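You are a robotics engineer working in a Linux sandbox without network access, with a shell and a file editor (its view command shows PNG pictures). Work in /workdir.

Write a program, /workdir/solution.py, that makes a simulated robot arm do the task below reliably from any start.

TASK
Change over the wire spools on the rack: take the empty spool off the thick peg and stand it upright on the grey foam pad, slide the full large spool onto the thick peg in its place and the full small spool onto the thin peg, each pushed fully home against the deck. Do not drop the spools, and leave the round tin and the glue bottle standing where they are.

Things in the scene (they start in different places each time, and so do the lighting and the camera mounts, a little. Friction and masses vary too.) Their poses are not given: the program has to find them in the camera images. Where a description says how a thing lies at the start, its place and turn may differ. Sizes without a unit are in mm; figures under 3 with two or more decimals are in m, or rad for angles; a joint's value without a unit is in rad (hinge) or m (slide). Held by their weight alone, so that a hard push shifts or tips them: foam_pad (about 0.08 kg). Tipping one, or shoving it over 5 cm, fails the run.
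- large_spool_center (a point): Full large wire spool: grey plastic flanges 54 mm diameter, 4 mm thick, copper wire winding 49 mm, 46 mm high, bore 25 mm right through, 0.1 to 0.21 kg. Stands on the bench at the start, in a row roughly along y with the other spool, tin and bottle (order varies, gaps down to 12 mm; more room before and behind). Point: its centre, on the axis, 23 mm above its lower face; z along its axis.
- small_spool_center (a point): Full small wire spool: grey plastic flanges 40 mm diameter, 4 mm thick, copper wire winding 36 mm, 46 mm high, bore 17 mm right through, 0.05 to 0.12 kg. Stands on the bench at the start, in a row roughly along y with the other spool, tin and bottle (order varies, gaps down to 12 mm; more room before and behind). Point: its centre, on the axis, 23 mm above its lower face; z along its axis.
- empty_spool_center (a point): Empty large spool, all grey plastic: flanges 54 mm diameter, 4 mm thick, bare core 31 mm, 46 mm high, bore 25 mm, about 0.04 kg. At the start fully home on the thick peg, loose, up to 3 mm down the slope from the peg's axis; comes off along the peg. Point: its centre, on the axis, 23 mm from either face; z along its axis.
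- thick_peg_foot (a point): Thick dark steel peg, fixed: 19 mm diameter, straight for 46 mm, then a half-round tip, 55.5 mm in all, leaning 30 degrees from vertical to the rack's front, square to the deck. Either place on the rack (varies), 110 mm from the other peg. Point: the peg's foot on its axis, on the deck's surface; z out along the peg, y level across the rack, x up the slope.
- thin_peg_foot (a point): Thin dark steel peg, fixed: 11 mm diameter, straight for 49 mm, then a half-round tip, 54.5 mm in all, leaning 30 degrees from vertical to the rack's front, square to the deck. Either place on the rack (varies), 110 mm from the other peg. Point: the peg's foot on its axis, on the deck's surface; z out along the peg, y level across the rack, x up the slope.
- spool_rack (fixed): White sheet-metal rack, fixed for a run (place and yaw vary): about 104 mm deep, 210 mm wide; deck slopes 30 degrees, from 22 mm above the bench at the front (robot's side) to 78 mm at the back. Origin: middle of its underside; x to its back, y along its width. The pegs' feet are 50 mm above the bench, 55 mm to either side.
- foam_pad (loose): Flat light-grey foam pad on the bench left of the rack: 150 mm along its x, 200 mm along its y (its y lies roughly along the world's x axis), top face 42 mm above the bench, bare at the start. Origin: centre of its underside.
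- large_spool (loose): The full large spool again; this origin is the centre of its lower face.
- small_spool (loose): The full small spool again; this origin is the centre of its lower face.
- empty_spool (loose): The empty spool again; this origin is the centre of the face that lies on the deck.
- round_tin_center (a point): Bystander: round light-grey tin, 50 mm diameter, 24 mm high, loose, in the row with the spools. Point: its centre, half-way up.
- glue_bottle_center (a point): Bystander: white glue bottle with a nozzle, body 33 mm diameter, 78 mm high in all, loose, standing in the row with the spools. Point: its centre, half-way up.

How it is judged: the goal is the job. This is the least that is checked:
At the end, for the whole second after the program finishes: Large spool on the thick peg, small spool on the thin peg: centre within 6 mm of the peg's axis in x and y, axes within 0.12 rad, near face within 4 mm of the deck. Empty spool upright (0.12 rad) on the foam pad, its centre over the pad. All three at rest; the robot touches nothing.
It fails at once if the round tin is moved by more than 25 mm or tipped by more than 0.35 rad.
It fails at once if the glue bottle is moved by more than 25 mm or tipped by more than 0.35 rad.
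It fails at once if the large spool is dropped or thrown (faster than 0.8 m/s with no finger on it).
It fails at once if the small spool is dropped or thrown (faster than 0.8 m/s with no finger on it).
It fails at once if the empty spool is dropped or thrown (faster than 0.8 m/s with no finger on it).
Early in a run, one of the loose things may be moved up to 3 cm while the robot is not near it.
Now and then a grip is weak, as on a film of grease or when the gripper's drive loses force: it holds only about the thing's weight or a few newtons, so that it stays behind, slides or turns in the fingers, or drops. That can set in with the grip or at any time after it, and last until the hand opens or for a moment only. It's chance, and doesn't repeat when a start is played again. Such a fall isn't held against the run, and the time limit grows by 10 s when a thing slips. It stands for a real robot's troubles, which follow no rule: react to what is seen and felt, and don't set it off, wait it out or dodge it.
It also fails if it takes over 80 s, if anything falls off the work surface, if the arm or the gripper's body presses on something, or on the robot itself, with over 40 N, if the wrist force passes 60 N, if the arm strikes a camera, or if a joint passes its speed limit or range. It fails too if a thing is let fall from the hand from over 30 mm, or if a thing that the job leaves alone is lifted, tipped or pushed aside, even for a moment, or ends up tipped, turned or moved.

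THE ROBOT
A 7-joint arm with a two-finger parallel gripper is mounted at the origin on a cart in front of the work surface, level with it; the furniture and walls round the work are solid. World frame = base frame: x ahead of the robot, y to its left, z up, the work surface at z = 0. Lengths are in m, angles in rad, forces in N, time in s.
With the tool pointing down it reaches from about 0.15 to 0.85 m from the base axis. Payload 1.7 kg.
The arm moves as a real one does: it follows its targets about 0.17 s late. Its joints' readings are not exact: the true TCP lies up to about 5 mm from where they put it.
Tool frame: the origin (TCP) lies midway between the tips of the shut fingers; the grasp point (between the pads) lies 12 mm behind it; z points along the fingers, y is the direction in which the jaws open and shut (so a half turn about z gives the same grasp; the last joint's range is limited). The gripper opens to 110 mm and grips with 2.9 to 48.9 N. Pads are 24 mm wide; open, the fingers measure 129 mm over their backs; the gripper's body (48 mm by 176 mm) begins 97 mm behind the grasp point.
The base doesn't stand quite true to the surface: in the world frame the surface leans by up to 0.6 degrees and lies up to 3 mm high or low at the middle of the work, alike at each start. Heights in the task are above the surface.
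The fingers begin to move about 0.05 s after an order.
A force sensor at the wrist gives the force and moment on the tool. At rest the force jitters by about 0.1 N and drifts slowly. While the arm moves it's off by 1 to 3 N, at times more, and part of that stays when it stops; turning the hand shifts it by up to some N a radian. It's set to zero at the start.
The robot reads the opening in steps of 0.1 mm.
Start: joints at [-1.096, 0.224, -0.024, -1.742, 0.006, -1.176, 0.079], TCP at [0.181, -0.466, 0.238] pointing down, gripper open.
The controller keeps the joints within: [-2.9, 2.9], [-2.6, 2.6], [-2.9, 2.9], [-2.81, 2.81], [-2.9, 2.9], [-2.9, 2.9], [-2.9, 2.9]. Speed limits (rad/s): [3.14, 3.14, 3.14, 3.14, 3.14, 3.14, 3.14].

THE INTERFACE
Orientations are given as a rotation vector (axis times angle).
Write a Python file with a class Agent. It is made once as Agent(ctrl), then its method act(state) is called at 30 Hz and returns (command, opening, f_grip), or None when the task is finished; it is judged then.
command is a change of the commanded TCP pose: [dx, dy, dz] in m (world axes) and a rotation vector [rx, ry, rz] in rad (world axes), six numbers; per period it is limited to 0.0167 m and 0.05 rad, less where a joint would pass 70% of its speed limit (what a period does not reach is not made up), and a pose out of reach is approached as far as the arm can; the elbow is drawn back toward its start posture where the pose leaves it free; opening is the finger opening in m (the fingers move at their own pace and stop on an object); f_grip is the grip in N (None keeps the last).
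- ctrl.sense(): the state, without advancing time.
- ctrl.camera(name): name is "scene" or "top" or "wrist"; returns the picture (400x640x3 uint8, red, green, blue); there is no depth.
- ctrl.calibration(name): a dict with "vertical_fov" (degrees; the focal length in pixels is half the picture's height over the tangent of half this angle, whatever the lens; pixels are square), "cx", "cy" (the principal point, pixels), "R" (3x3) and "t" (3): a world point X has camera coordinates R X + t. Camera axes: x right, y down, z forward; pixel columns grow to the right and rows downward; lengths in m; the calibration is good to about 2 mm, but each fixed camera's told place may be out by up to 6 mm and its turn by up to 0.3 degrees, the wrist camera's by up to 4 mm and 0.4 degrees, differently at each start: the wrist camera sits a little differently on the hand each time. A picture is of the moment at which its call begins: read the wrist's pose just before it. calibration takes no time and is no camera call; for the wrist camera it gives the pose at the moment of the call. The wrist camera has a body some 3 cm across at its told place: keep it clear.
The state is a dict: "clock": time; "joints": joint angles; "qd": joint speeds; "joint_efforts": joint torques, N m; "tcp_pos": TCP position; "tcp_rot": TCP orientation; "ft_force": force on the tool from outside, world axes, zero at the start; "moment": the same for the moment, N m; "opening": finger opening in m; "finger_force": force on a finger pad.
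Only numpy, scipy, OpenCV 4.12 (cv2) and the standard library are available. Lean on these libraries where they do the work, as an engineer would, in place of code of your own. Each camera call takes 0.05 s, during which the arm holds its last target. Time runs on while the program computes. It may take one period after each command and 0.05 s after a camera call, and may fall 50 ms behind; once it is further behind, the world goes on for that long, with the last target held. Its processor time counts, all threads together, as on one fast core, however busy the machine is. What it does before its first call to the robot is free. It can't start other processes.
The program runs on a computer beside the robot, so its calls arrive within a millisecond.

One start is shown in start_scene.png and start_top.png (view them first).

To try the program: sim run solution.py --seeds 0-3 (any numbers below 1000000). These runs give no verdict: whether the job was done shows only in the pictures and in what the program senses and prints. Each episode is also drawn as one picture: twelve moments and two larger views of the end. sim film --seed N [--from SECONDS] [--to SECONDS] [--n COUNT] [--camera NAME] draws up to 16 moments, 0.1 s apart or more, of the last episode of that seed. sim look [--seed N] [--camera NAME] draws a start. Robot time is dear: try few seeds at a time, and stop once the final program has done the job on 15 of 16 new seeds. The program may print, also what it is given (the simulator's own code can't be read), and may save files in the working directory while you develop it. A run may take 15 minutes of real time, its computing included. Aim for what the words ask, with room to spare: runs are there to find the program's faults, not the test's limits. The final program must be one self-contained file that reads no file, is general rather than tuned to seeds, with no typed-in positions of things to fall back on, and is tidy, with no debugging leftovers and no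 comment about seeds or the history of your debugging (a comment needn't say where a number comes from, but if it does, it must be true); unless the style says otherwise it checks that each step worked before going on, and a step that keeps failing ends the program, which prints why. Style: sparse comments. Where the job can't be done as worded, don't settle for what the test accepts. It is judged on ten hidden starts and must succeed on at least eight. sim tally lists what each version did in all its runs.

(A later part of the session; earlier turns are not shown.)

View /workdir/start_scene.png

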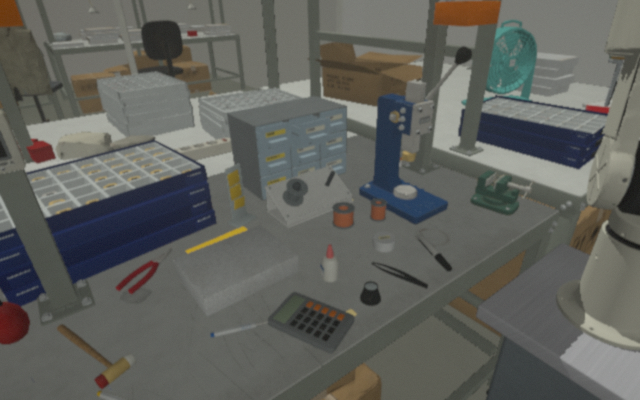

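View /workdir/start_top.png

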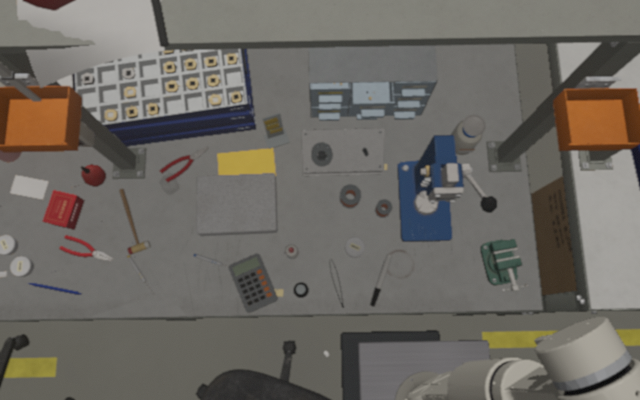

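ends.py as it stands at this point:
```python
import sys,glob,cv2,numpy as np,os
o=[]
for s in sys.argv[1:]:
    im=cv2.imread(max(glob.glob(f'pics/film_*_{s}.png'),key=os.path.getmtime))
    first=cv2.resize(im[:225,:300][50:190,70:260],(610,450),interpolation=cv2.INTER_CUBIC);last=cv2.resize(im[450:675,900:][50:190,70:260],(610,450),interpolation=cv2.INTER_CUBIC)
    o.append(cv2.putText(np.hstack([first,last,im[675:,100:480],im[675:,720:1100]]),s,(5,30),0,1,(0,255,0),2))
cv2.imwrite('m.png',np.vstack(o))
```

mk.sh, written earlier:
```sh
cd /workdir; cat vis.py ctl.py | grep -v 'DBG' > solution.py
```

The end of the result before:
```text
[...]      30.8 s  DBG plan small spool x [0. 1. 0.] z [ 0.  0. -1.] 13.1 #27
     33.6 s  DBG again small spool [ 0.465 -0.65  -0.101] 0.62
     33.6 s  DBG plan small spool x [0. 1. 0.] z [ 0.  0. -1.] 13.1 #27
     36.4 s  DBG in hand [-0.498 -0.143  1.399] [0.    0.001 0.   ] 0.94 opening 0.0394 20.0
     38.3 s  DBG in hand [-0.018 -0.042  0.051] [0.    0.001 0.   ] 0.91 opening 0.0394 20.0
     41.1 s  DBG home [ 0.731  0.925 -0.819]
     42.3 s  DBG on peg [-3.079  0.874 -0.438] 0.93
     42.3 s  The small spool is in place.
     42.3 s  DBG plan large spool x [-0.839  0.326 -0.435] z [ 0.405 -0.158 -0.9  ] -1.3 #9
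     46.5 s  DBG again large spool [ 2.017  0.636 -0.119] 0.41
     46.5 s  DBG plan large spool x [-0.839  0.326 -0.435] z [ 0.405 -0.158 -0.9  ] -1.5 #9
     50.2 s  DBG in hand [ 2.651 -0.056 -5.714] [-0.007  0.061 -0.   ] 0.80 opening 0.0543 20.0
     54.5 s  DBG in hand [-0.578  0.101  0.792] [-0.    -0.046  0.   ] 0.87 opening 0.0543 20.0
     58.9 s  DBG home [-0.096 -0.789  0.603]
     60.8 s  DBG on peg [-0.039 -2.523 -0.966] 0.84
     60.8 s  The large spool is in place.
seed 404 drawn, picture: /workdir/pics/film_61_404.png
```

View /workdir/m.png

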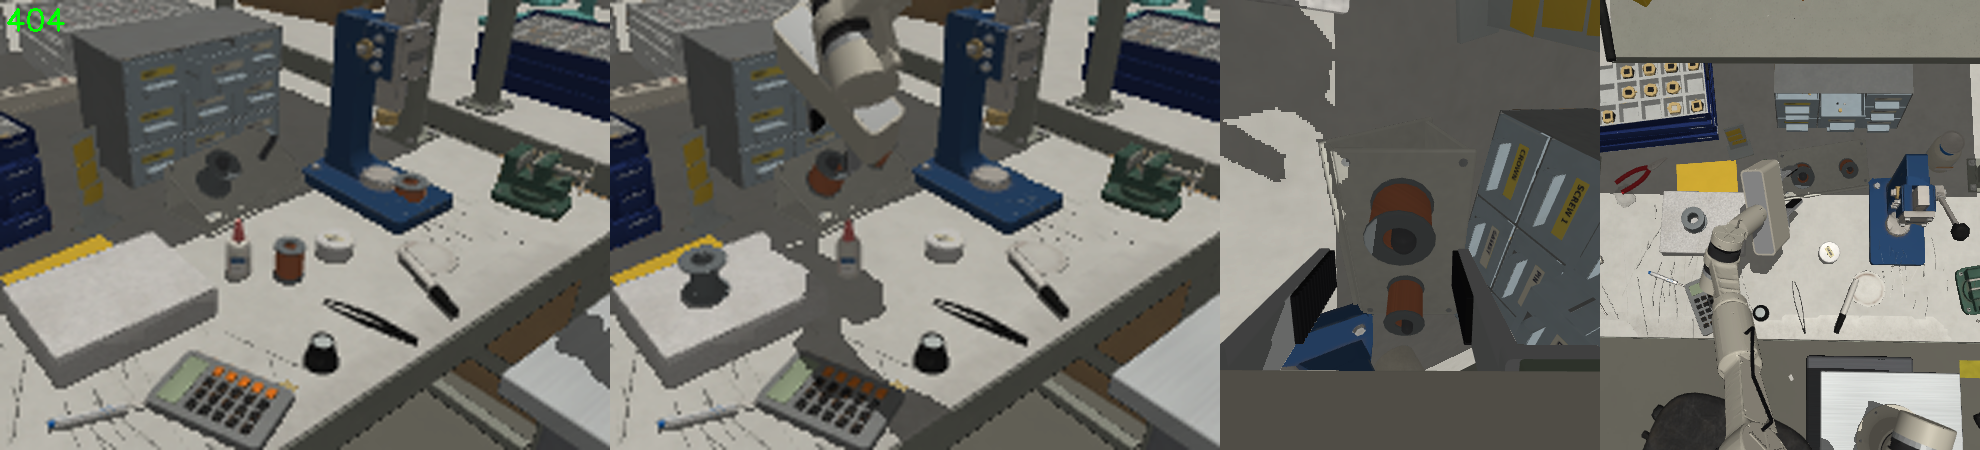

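```bash
cd /workdir && bash mk.sh; awk 'length>120' solution.py; python3 -m pyflakes solution.py; grep -n -i -E "DBG|seed|open\(|pickle" solution.py; grep -n "#" solution.py; md5sum solution.py; sim run solution.py --seeds 500-503 | grep -v drawn && python3 ends.py 500 501 502 503
```

View /workdir/m.png

```text
20:Spool = namedtuple("Spool", "name flange core bore")  # radii
28:SCREW = (0.046, 0.095)  # the deck's four screws, from its middle
30:PRESS_BASE = np.array([0.200, 0.125, 0.024])  # the blue hand press that stands right of the work
34:WRIST = 0.327  # from the fingertips to the wrist's pivot
37:# ---------------------------------------------------------------- geometry
83:# ---------------------------------------------------------------- outlines
84:# An outline maps the eye point to rows (point, tangent), in the thing's frame.
204:# ---------------------------------------------------------------- vision
220:        # Edge direction as a doubled angle (either side may be the lit one), then visibility.
483:# ---------------------------------------------------------------- clearance
484:# An obstacle is (pose, half sizes): three for a box, two (radius, half height) for a cylinder.
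514:# ---------------------------------------------------------------- robot
518:CREEP = 0.008          # speed at which things are touched
519:BITE = 0.014           # from the fingertips back to the middle of the gripped flange
521:JAW_ROOM = 0.007       # on each side of a flange
522:SQUEEZE = 0.005        # on each side; little enough that a finger slipping off cannot reach the bore
523:HOVER = 0.065          # from a grasp back to where the hand looks at it
524:LIFT = 0.012           # the trial lift after which a grip is checked
525:CARRY = 0.112          # height of a carried spool's underside
526:TRAVEL = 0.130         # height of the empty hand's fingertips
527:ROW_TOP = 0.090        # fingertip height at which a held spool is above its neighbours
528:ROOM = 0.008           # clearance wanted round the hand
529:LEANS = np.arange(6) * 0.15  # of the hand, away from the press
531:FLIP = np.array([[0.0, 1, 0], [1, 0, 0], [0, 0, -1]])  # hand down, jaws along x, camera on the left
534:# Where the hand goes to see the bench, and the areas searched (centre, half sizes).
627:                # The arm trails its target, so the target must come back or the force would keep rising.
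695:        self.loose = {}      # thing -> pose, for whatever rests on the bench or the pad
696:        self.hold = None     # the held spool's pose in the tool frame
724:    # ---- looking
755:        # Measured again with the hand tilted as for loading, so that the arm's own errors cancel.
829:    # ---- planning
835:                 block(deck, (-0.061, -0.054), (-0.105, 0.105), (-0.02, 0.004)),     # front lip
838:                 block(self.press, (0.02, 0.105), (-0.03, 0.036), (0, 0.27)),        # column
839:                 block(self.press, (-0.042, 0.06), (-0.03, 0.037), (0.14, 0.275)),   # head
840:                 block(self.press, (-0.025, 0.04), (0, 0.051), (0.19, 0.27)),        # its side screws
841:                 block(self.press, (-0.12, 0.02), (-0.075, -0.021), (0.25, 0.39)),   # lever
842:                 cylinder(self.press.shifted((-0.007, 0.002, 0.08)), 0.022, 0.23),   # ram
843:                 cylinder(self.press.shifted(-0.005 * X), 0.030, 0.038)]             # anvil
865:        # The arm cannot fold its wrist close to its base.
882:        utmost = 1.3 + np.arctan2(at.p[1], at.p[0])  # within the joints' ranges
888:    # ---- handling
897:        # Close to the base the joints must turn fast for a small motion of the hand.
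900:            # The short way round could run into the last joint's limit.
982:        # Under a weak grip the pad is not felt, but it pushes the spool up between the fingers.
1011:    # ---- the job
dd80a6c10bd87028e08e96f129a312c7  solution.py
seed 500: ran (52.68 s, 2.95 s of it while the program computed)
  peaks (forces smoothed over 0.04 s; joint_speed as a share of its limit): {'wrist_N': 13.81, 'joint_speed': 0.4}
  printed:
     21.4 s  The empty spool is in place.
     38.9 s  The large spool is in place.
     51.3 s  The small spool is in place.
seed 501: ran (57.78 s, 2.78 s of it while the program computed)
  peaks (forces smoothed over 0.04 s; joint_speed as a share of its limit): {'wrist_N': 15.46, 'joint_speed': 0.35}
  printed:
     21.6 s  The empty spool is in place.
     39.3 s  The large spool is in place.
     56.4 s  The small spool is in place.
seed 502: ran (54.38 s, 2.91 s of it while the program computed)
  peaks (forces smoothed over 0.04 s; joint_speed as a share of its limit): {'wrist_N': 12.06, 'joint_speed': 0.34}
  printed:
     22.2 s  The empty spool is in place.
     39.8 s  The large spool is in place.
     53.0 s  The small spool is in place.
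seed 503: ran (51.68 s, 3.04 s of it while the program computed)
  peaks (forces smoothed over 0.04 s; joint_speed as a share of its limit): {'wrist_N': 13.37, 'joint_speed': 0.46}
  printed:
     21.2 s  The empty spool is in place.
     38.8 s  The large spool is in place.
     50.3 s  The small spool is in place.
4 run
```

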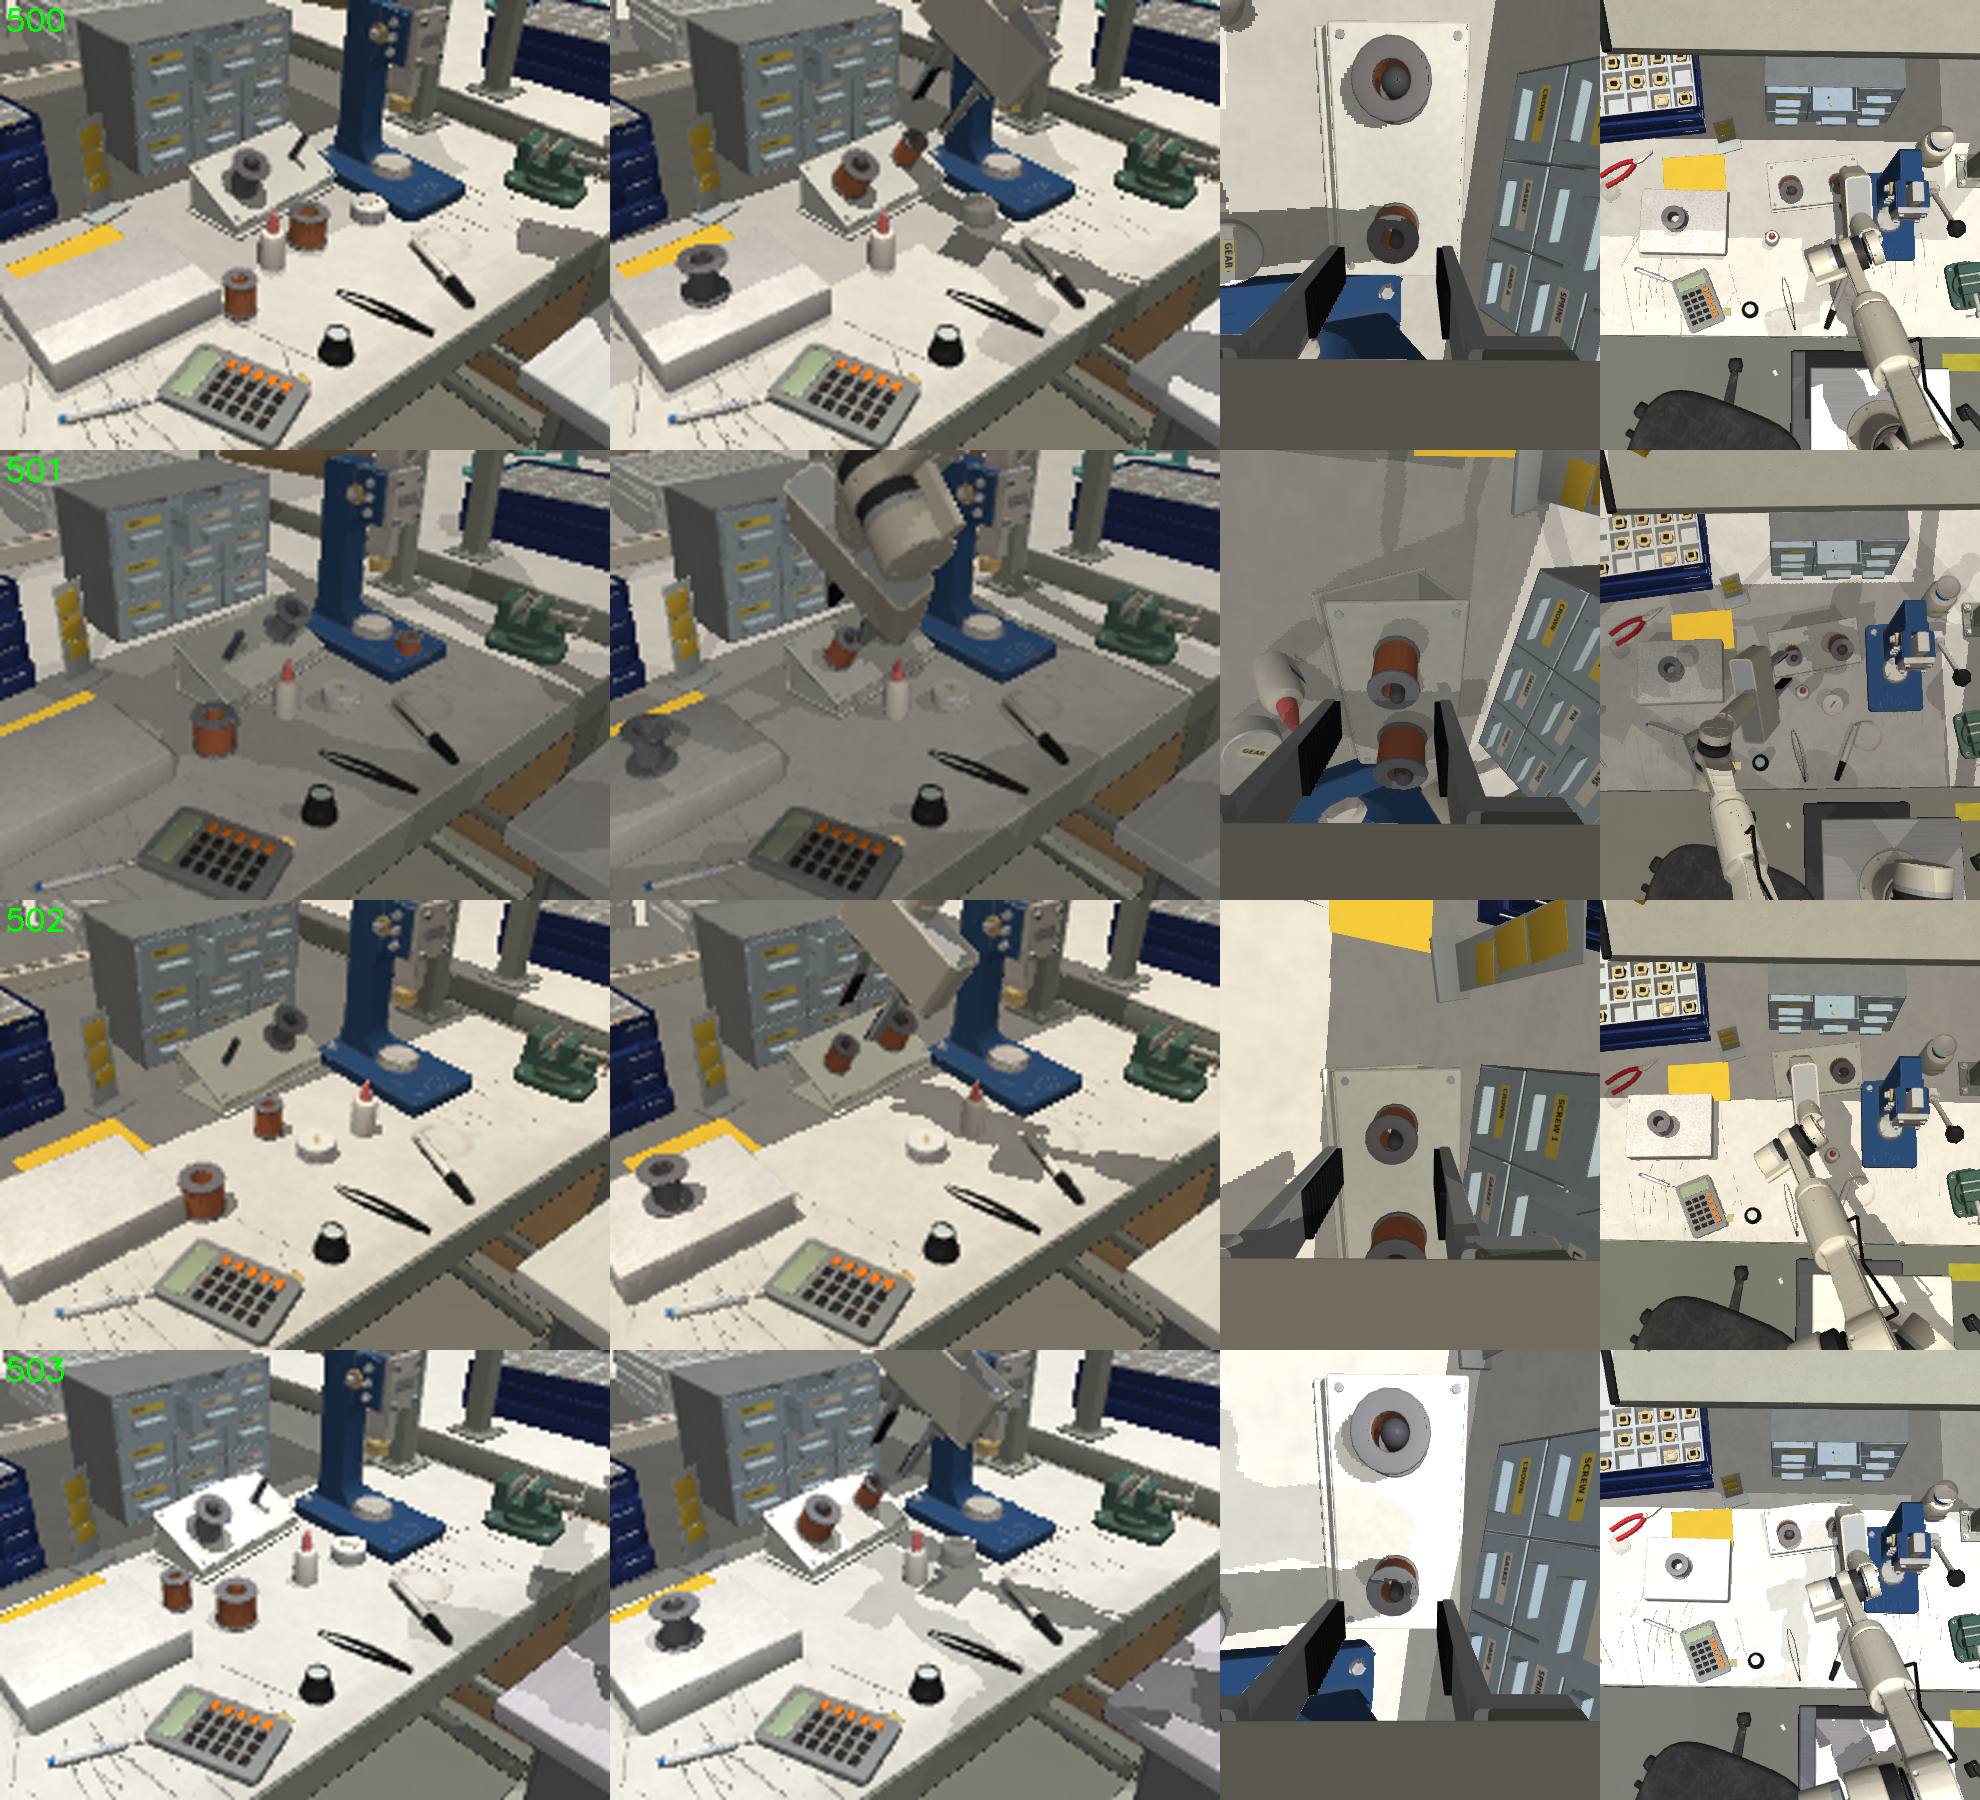

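```bash
cd /workdir && sim run solution.py --seeds 504-507 | grep -v drawn && python3 ends.py 504 505 506 507
```

View /workdir/m.png

```text
seed 504: ran (52.73 s, 3.12 s of it while the program computed)
  peaks (forces smoothed over 0.04 s; joint_speed as a share of its limit): {'wrist_N': 13.81, 'joint_speed': 0.41}
  printed:
     21.4 s  The empty spool is in place.
     39.0 s  The large spool is in place.
     51.4 s  The small spool is in place.
seed 505: ran (49.87 s, 3.1 s of it while the program computed)
  peaks (forces smoothed over 0.04 s; joint_speed as a share of its limit): {'wrist_N': 13.8, 'joint_speed': 0.39}
  printed:
     20.5 s  The empty spool is in place.
     36.9 s  The large spool is in place.
     48.5 s  The small spool is in place.
seed 506: ran (52.53 s, 2.73 s of it while the program computed)
  peaks (forces smoothed over 0.04 s; joint_speed as a share of its limit): {'wrist_N': 14.28, 'joint_speed': 0.44}
  printed:
     21.8 s  The empty spool is in place.
     38.6 s  The large spool is in place.
     51.2 s  The small spool is in place.
seed 507: ran (62.39 s, 3.62 s of it while the program computed)
  peaks (forces smoothed over 0.04 s; joint_speed as a share of its limit): {'wrist_N': 16.0, 'joint_speed': 0.41}
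  printed:
     21.1 s  The empty spool is in place.
     31.6 s  Recovering: the grip on the large spool is not firm.
     43.8 s  The large spool is in place.
     49.5 s  Recovering: the grip on the small spool is not firm.
     61.0 s  The small spool is in place.
4 run
```

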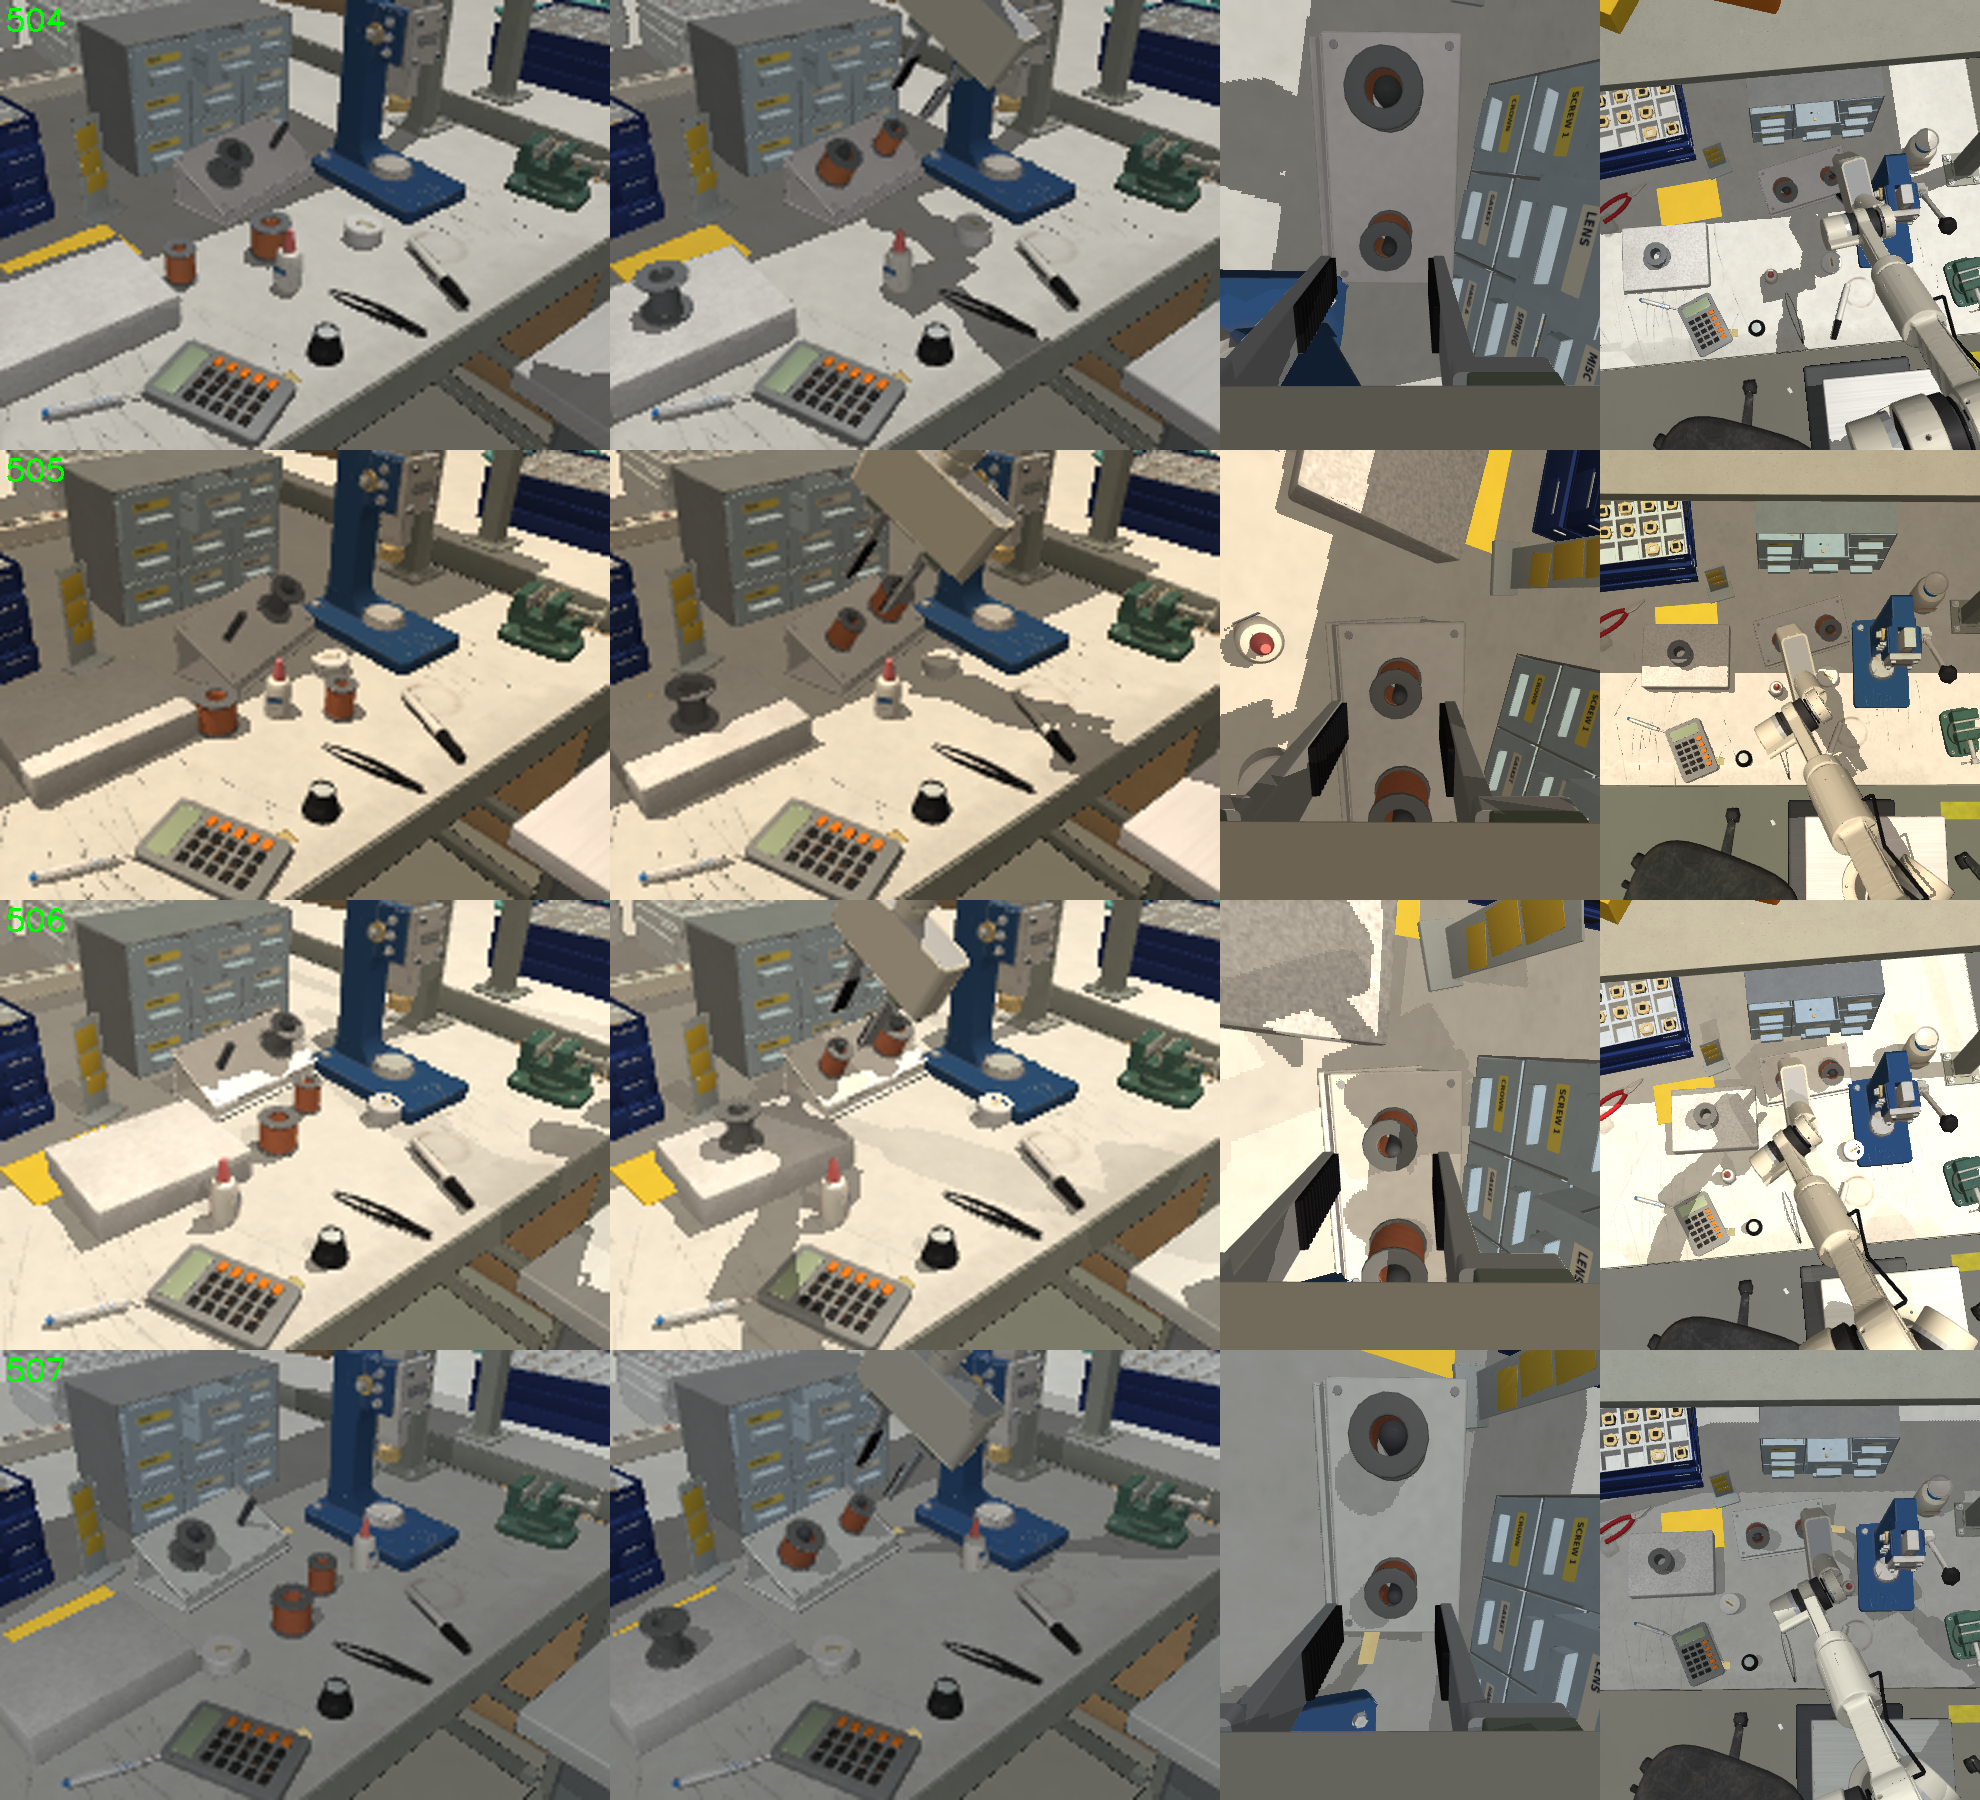

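```bash
cd /workdir && sim run solution.py --seeds 508-511 | grep -v drawn && python3 ends.py 508 509 510 511
```

View /workdir/m.png

```text
seed 508: ran (51.51 s, 2.84 s of it while the program computed)
  peaks (forces smoothed over 0.04 s; joint_speed as a share of its limit): {'wrist_N': 17.15, 'joint_speed': 0.57}
  printed:
     21.2 s  The empty spool is in place.
     38.4 s  The small spool is in place.
     50.2 s  The large spool is in place.
seed 509: ran (52.07 s, 2.7 s of it while the program computed)
  peaks (forces smoothed over 0.04 s; joint_speed as a share of its limit): {'wrist_N': 16.05, 'joint_speed': 0.43}
  printed:
     21.3 s  The empty spool is in place.
     38.5 s  The large spool is in place.
     50.7 s  The small spool is in place.
seed 510: ran (53.72 s, 2.88 s of it while the program computed)
  peaks (forces smoothed over 0.04 s; joint_speed as a share of its limit): {'wrist_N': 13.49, 'joint_speed': 0.33}
  printed:
     21.9 s  The empty spool is in place.
     39.6 s  The large spool is in place.
     52.4 s  The small spool is in place.
seed 511: ran (50.98 s, 2.55 s of it while the program computed)
  peaks (forces smoothed over 0.04 s; joint_speed as a share of its limit): {'wrist_N': 16.06, 'joint_speed': 0.41}
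  printed:
     21.4 s  The empty spool is in place.
     37.5 s  The large spool is in place.
     49.6 s  The small spool is in place.
4 run
```

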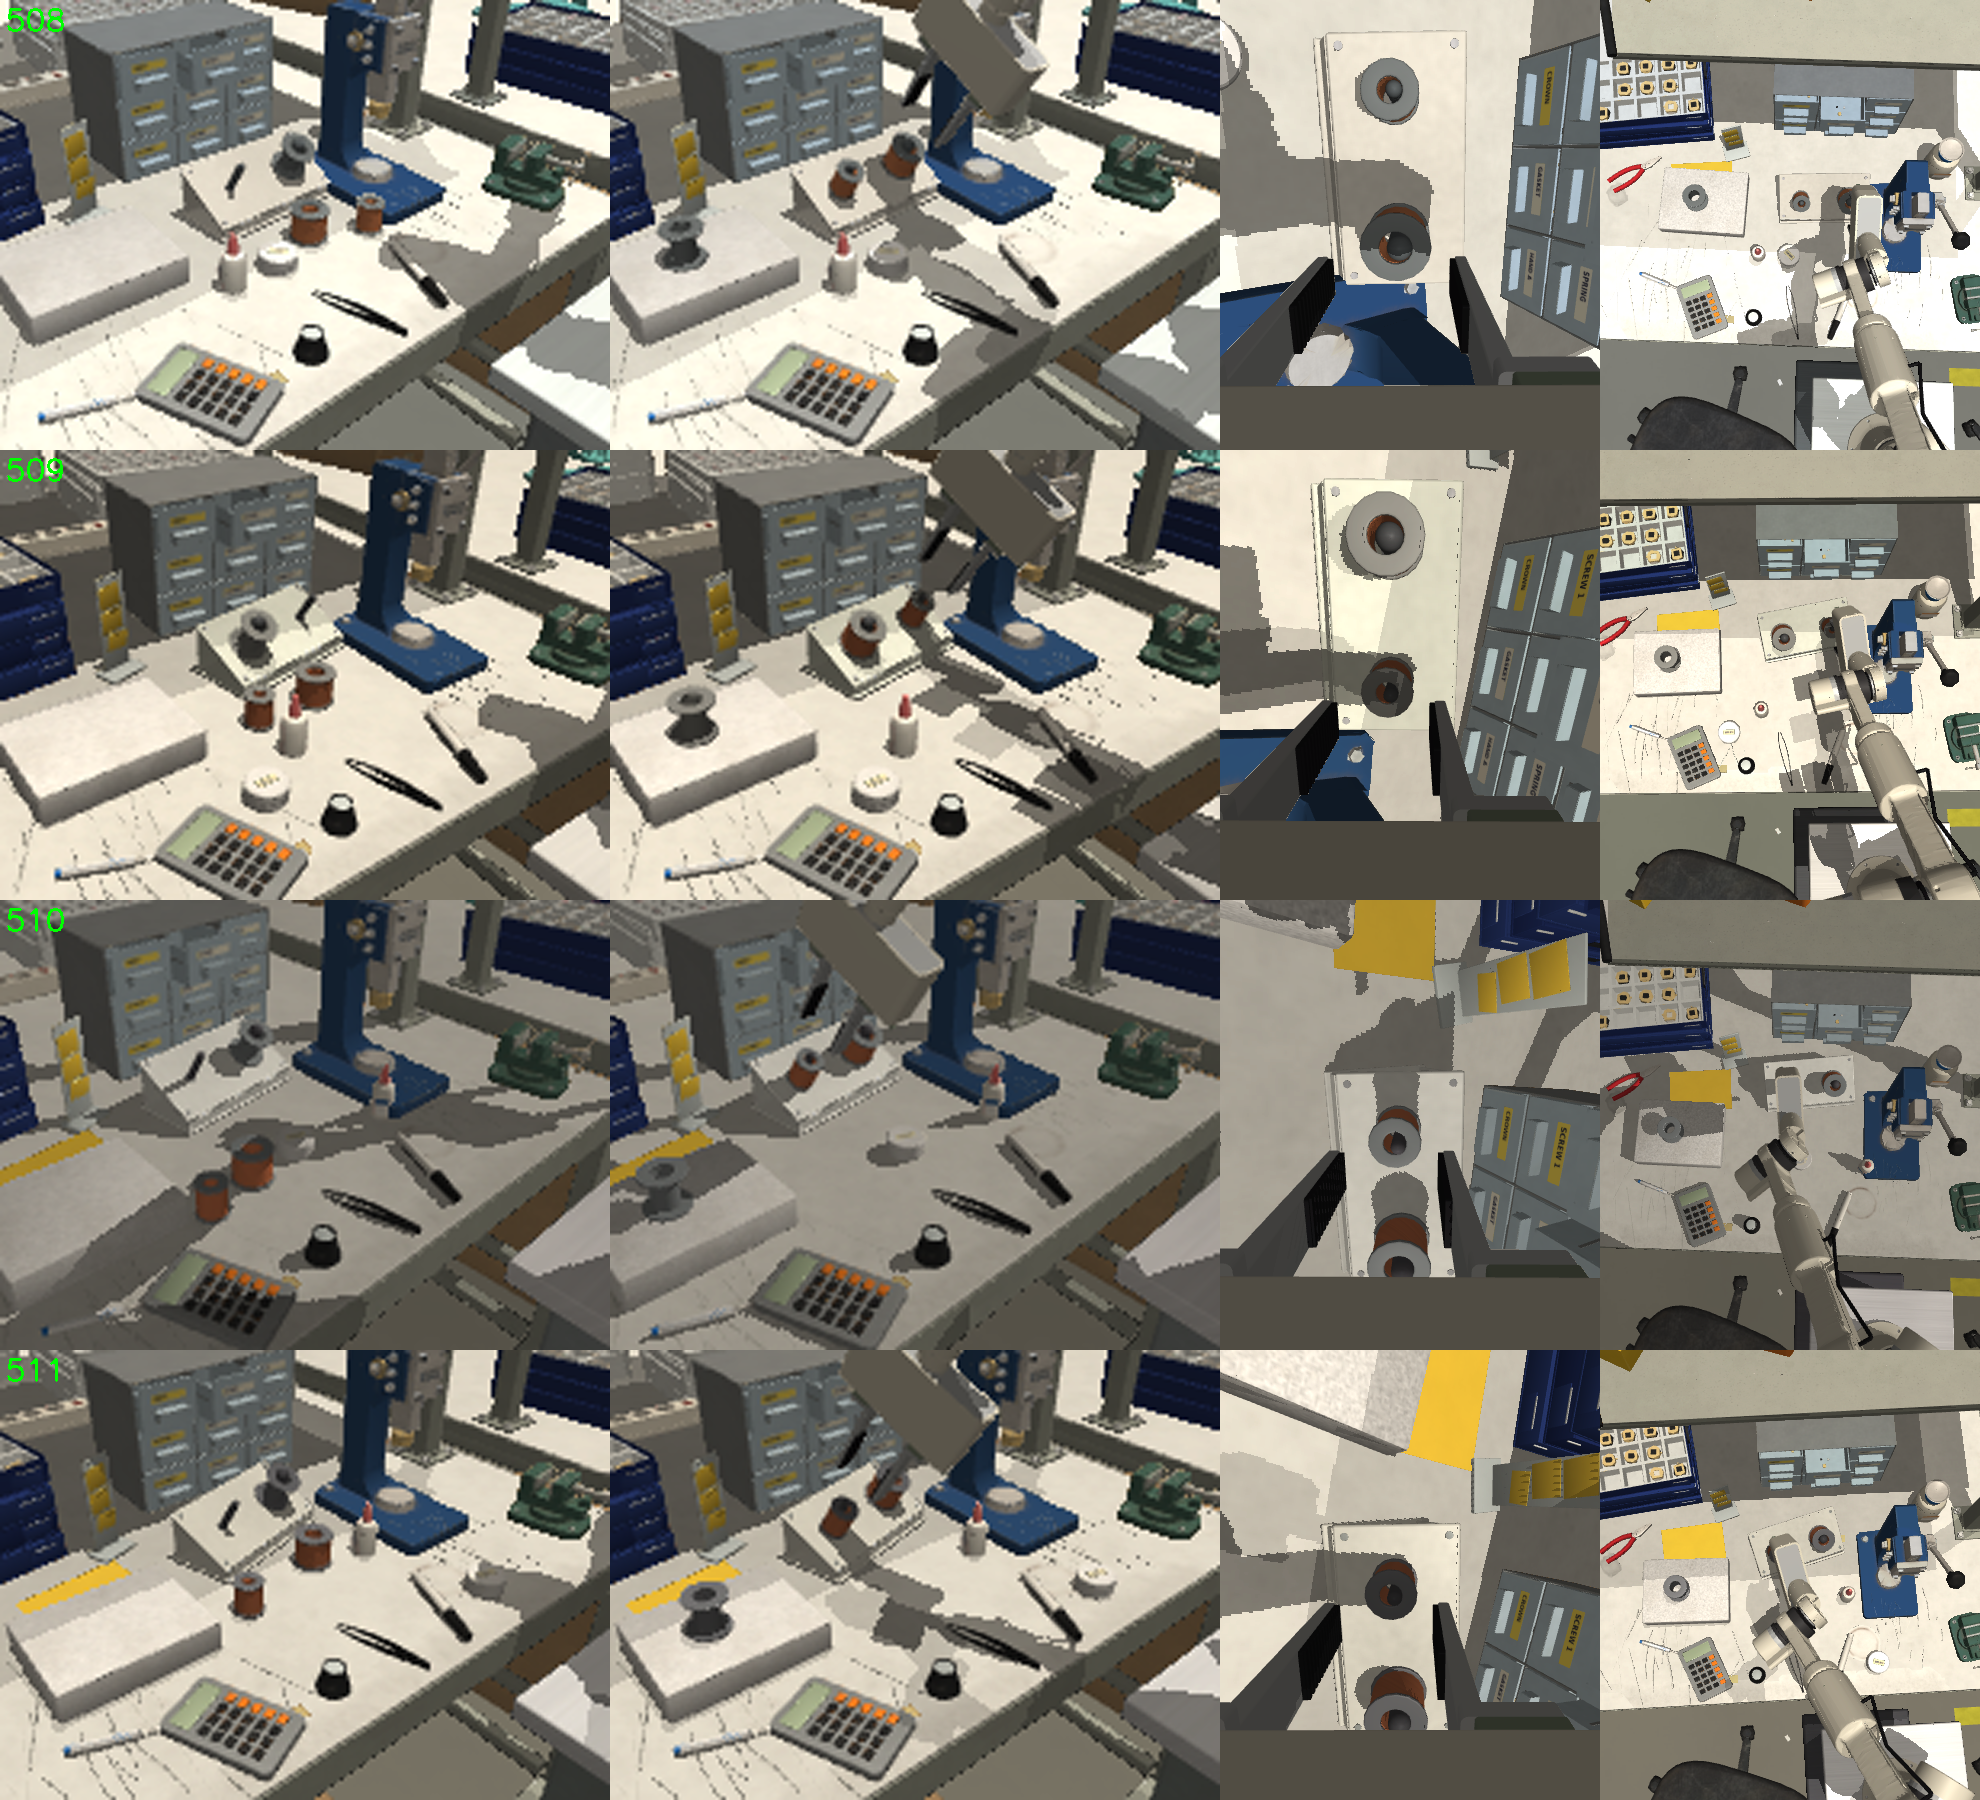

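```bash
cd /workdir && sim run solution.py --seeds 512-515 | grep -v drawn && python3 ends.py 512 513 514 515; sim tally | tail -8; md5sum solution.py
```

View /workdir/m.png

```text
seed 512: ran (59.2 s, 2.98 s of it while the program computed)
  peaks (forces smoothed over 0.04 s; joint_speed as a share of its limit): {'wrist_N': 13.73, 'joint_speed': 0.43}
  printed:
     21.2 s  The empty spool is in place.
     32.1 s  Recovering: the grip on the large spool is not firm.
     45.7 s  The large spool is in place.
     57.9 s  The small spool is in place.
seed 513: ran (52.46 s, 3.46 s of it while the program computed)
  peaks (forces smoothed over 0.04 s; joint_speed as a share of its limit): {'wrist_N': 15.14, 'joint_speed': 0.42}
  printed:
     21.4 s  The empty spool is in place.
     38.7 s  The large spool is in place.
     51.1 s  The small spool is in place.
seed 514: ran (52.08 s, 2.71 s of it while the program computed)
  peaks (forces smoothed over 0.04 s; joint_speed as a share of its limit): {'wrist_N': 14.4, 'joint_speed': 0.36}
  printed:
     21.5 s  The empty spool is in place.
     38.6 s  The large spool is in place.
     50.7 s  The small spool is in place.
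seed 515: ran (53.13 s, 3.37 s of it while the program computed)
  peaks (forces smoothed over 0.04 s; joint_speed as a share of its limit): {'wrist_N': 13.21, 'joint_speed': 0.45}
  printed:
     20.9 s  The empty spool is in place.
     38.8 s  The large spool is in place.
     51.8 s  The small spool is in place.
4 run
version 13, dbg.py: 2 runs, on seeds 238,255; peak wrist force 13 N, highest fall 0 mm, largest shift of a thing to be left alone 0 mm
version 14, dbg.py: 1 runs, on seeds 255; peak wrist force 13 N, highest fall 0 mm, largest shift of a thing to be left alone 0 mm
version 15, solution.py: 12 runs, on seeds 300-311; peak wrist force 28 N, highest fall 0 mm, largest shift of a thing to be left alone 0 mm
version 16, dbg.py: 1 runs, on seeds 311; peak wrist force 12 N, highest fall 0 mm, largest shift of a thing to be left alone 0 mm
version 17, dbg.py: 1 runs, on seeds 311; peak wrist force 14 N, highest fall 0 mm, largest shift of a thing to be left alone 0 mm
version 18, solution.py: 8 runs, on seeds 400-407; peak wrist force 16 N, highest fall 2 mm, largest shift of a thing to be left alone 0 mm
version 19, dbg.py: 1 runs, on seeds 404; peak wrist force 14 N, highest fall 0 mm, largest shift of a thing to be left alone 0 mm
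version 20, solution.py as it stands: 16 runs, on seeds 500-515; peak wrist force 17 N, highest fall 1 mm, largest shift of a thing to be left alone 0 mm
dd80a6c10bd87028e08e96f129a312c7  solution.py
```

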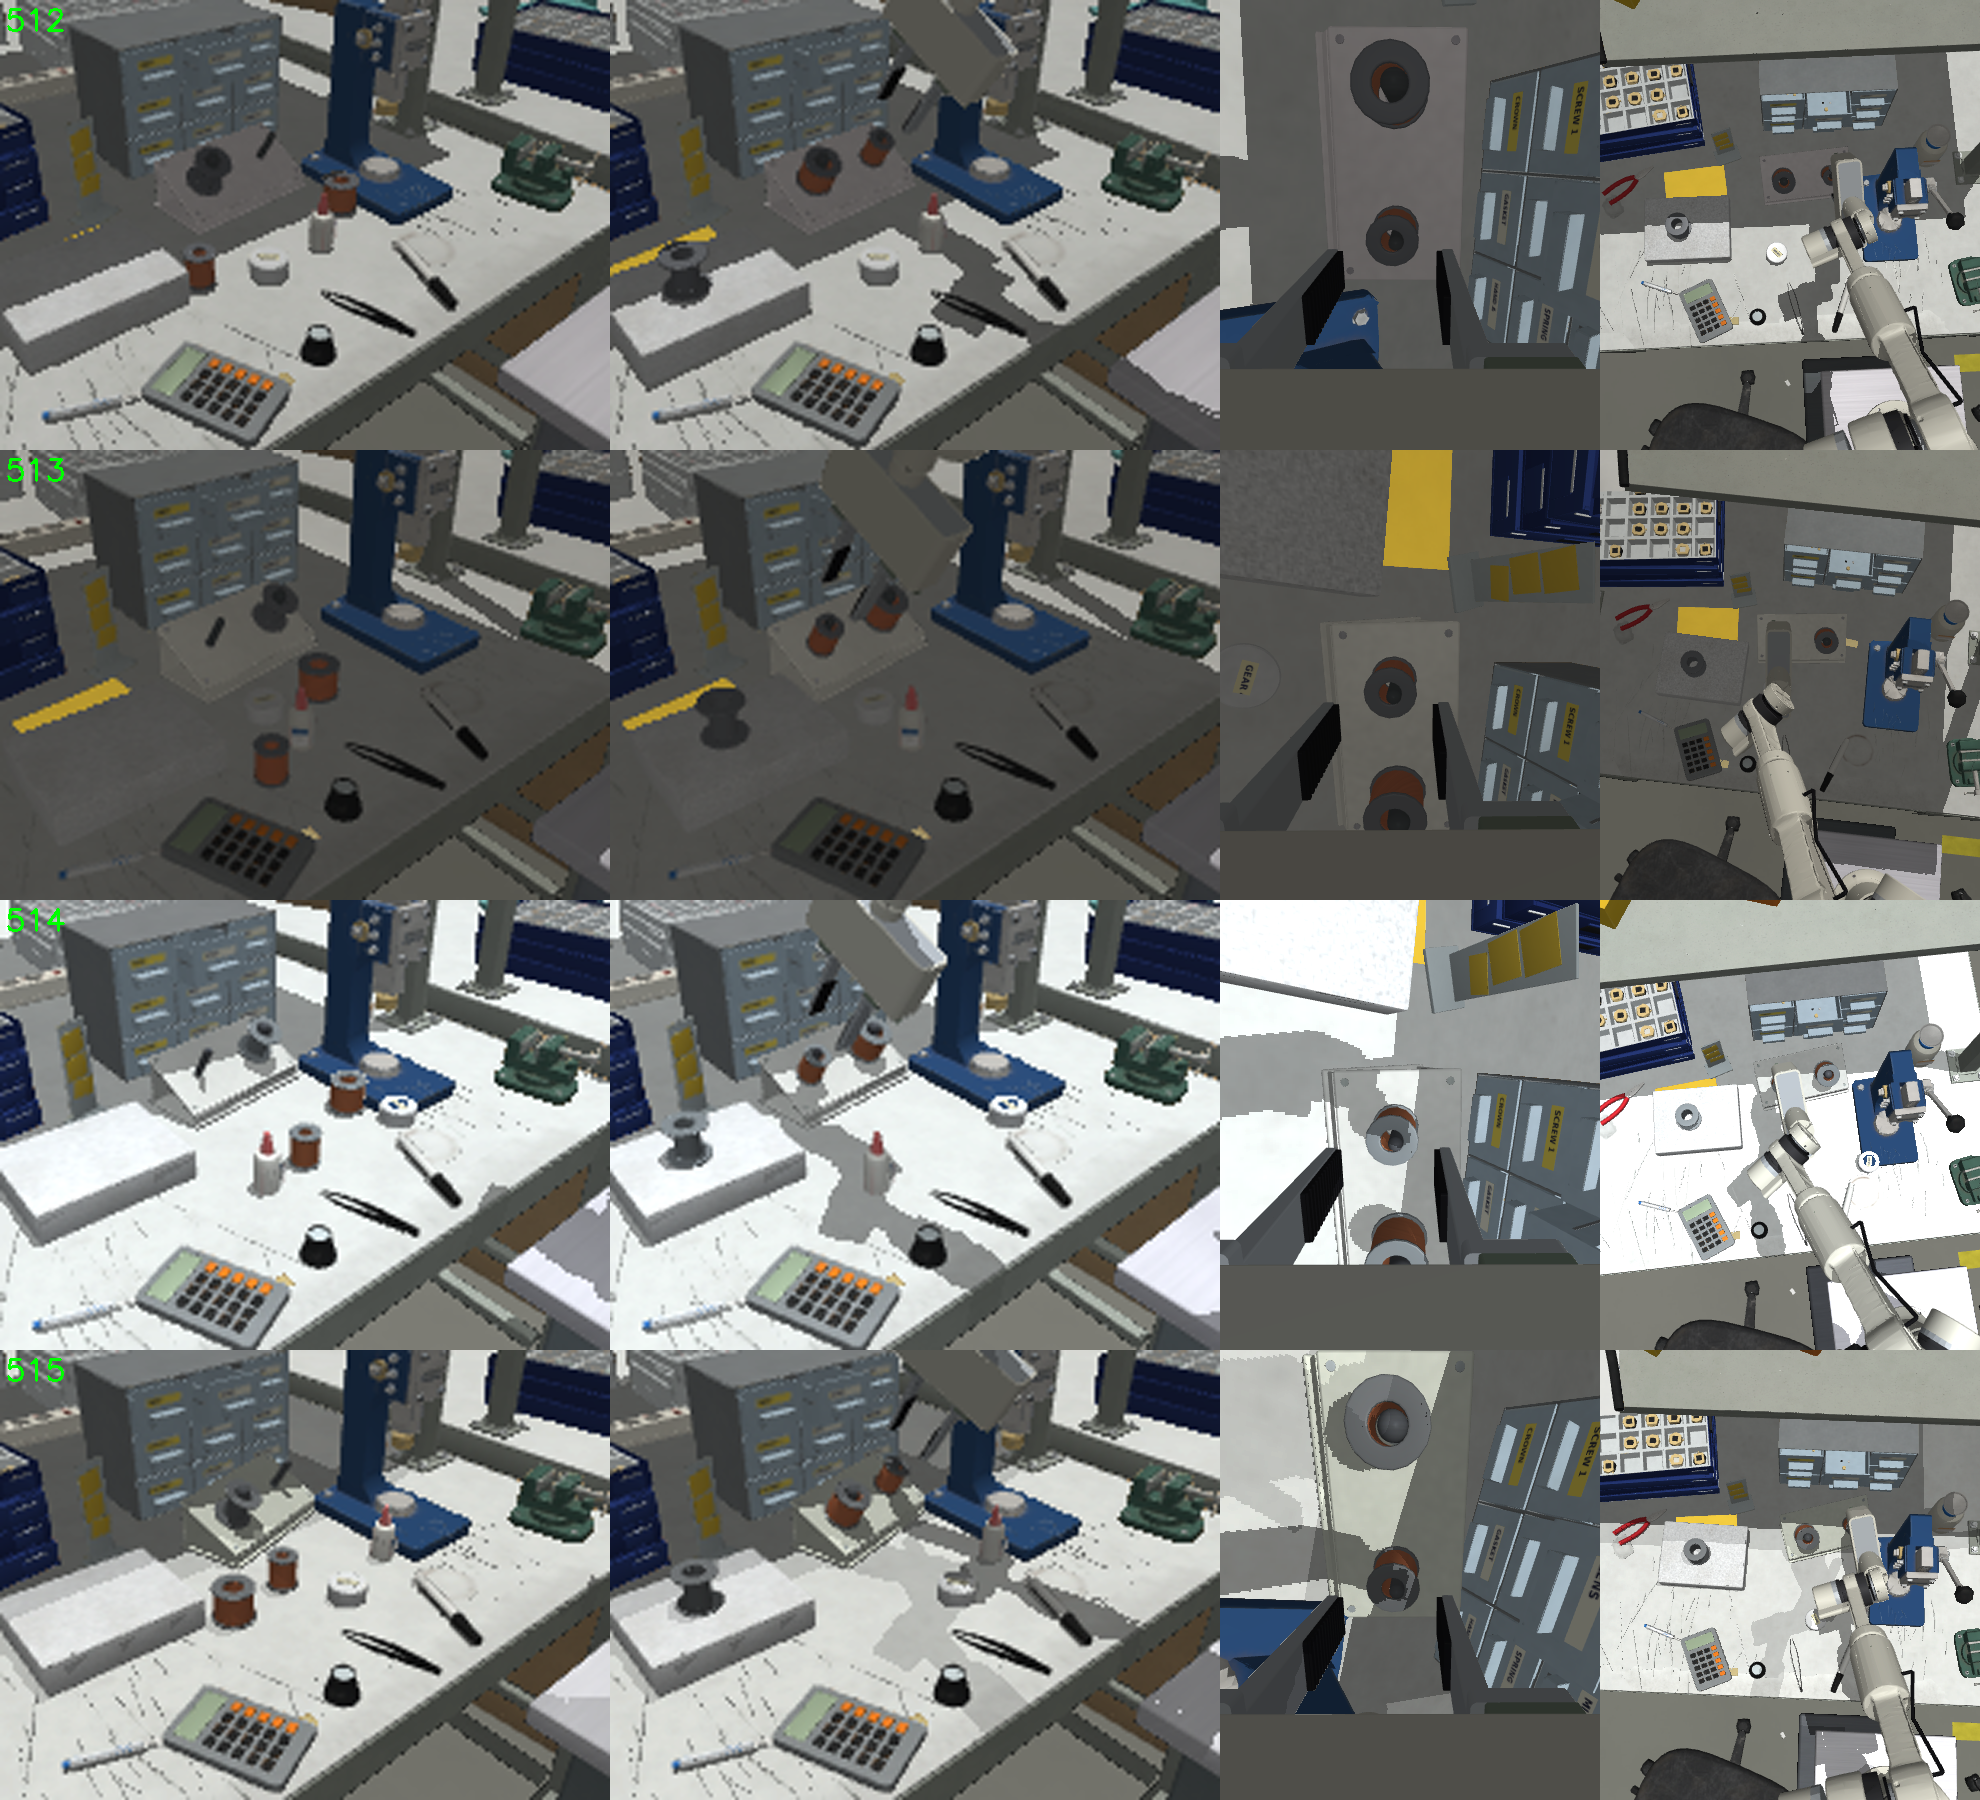

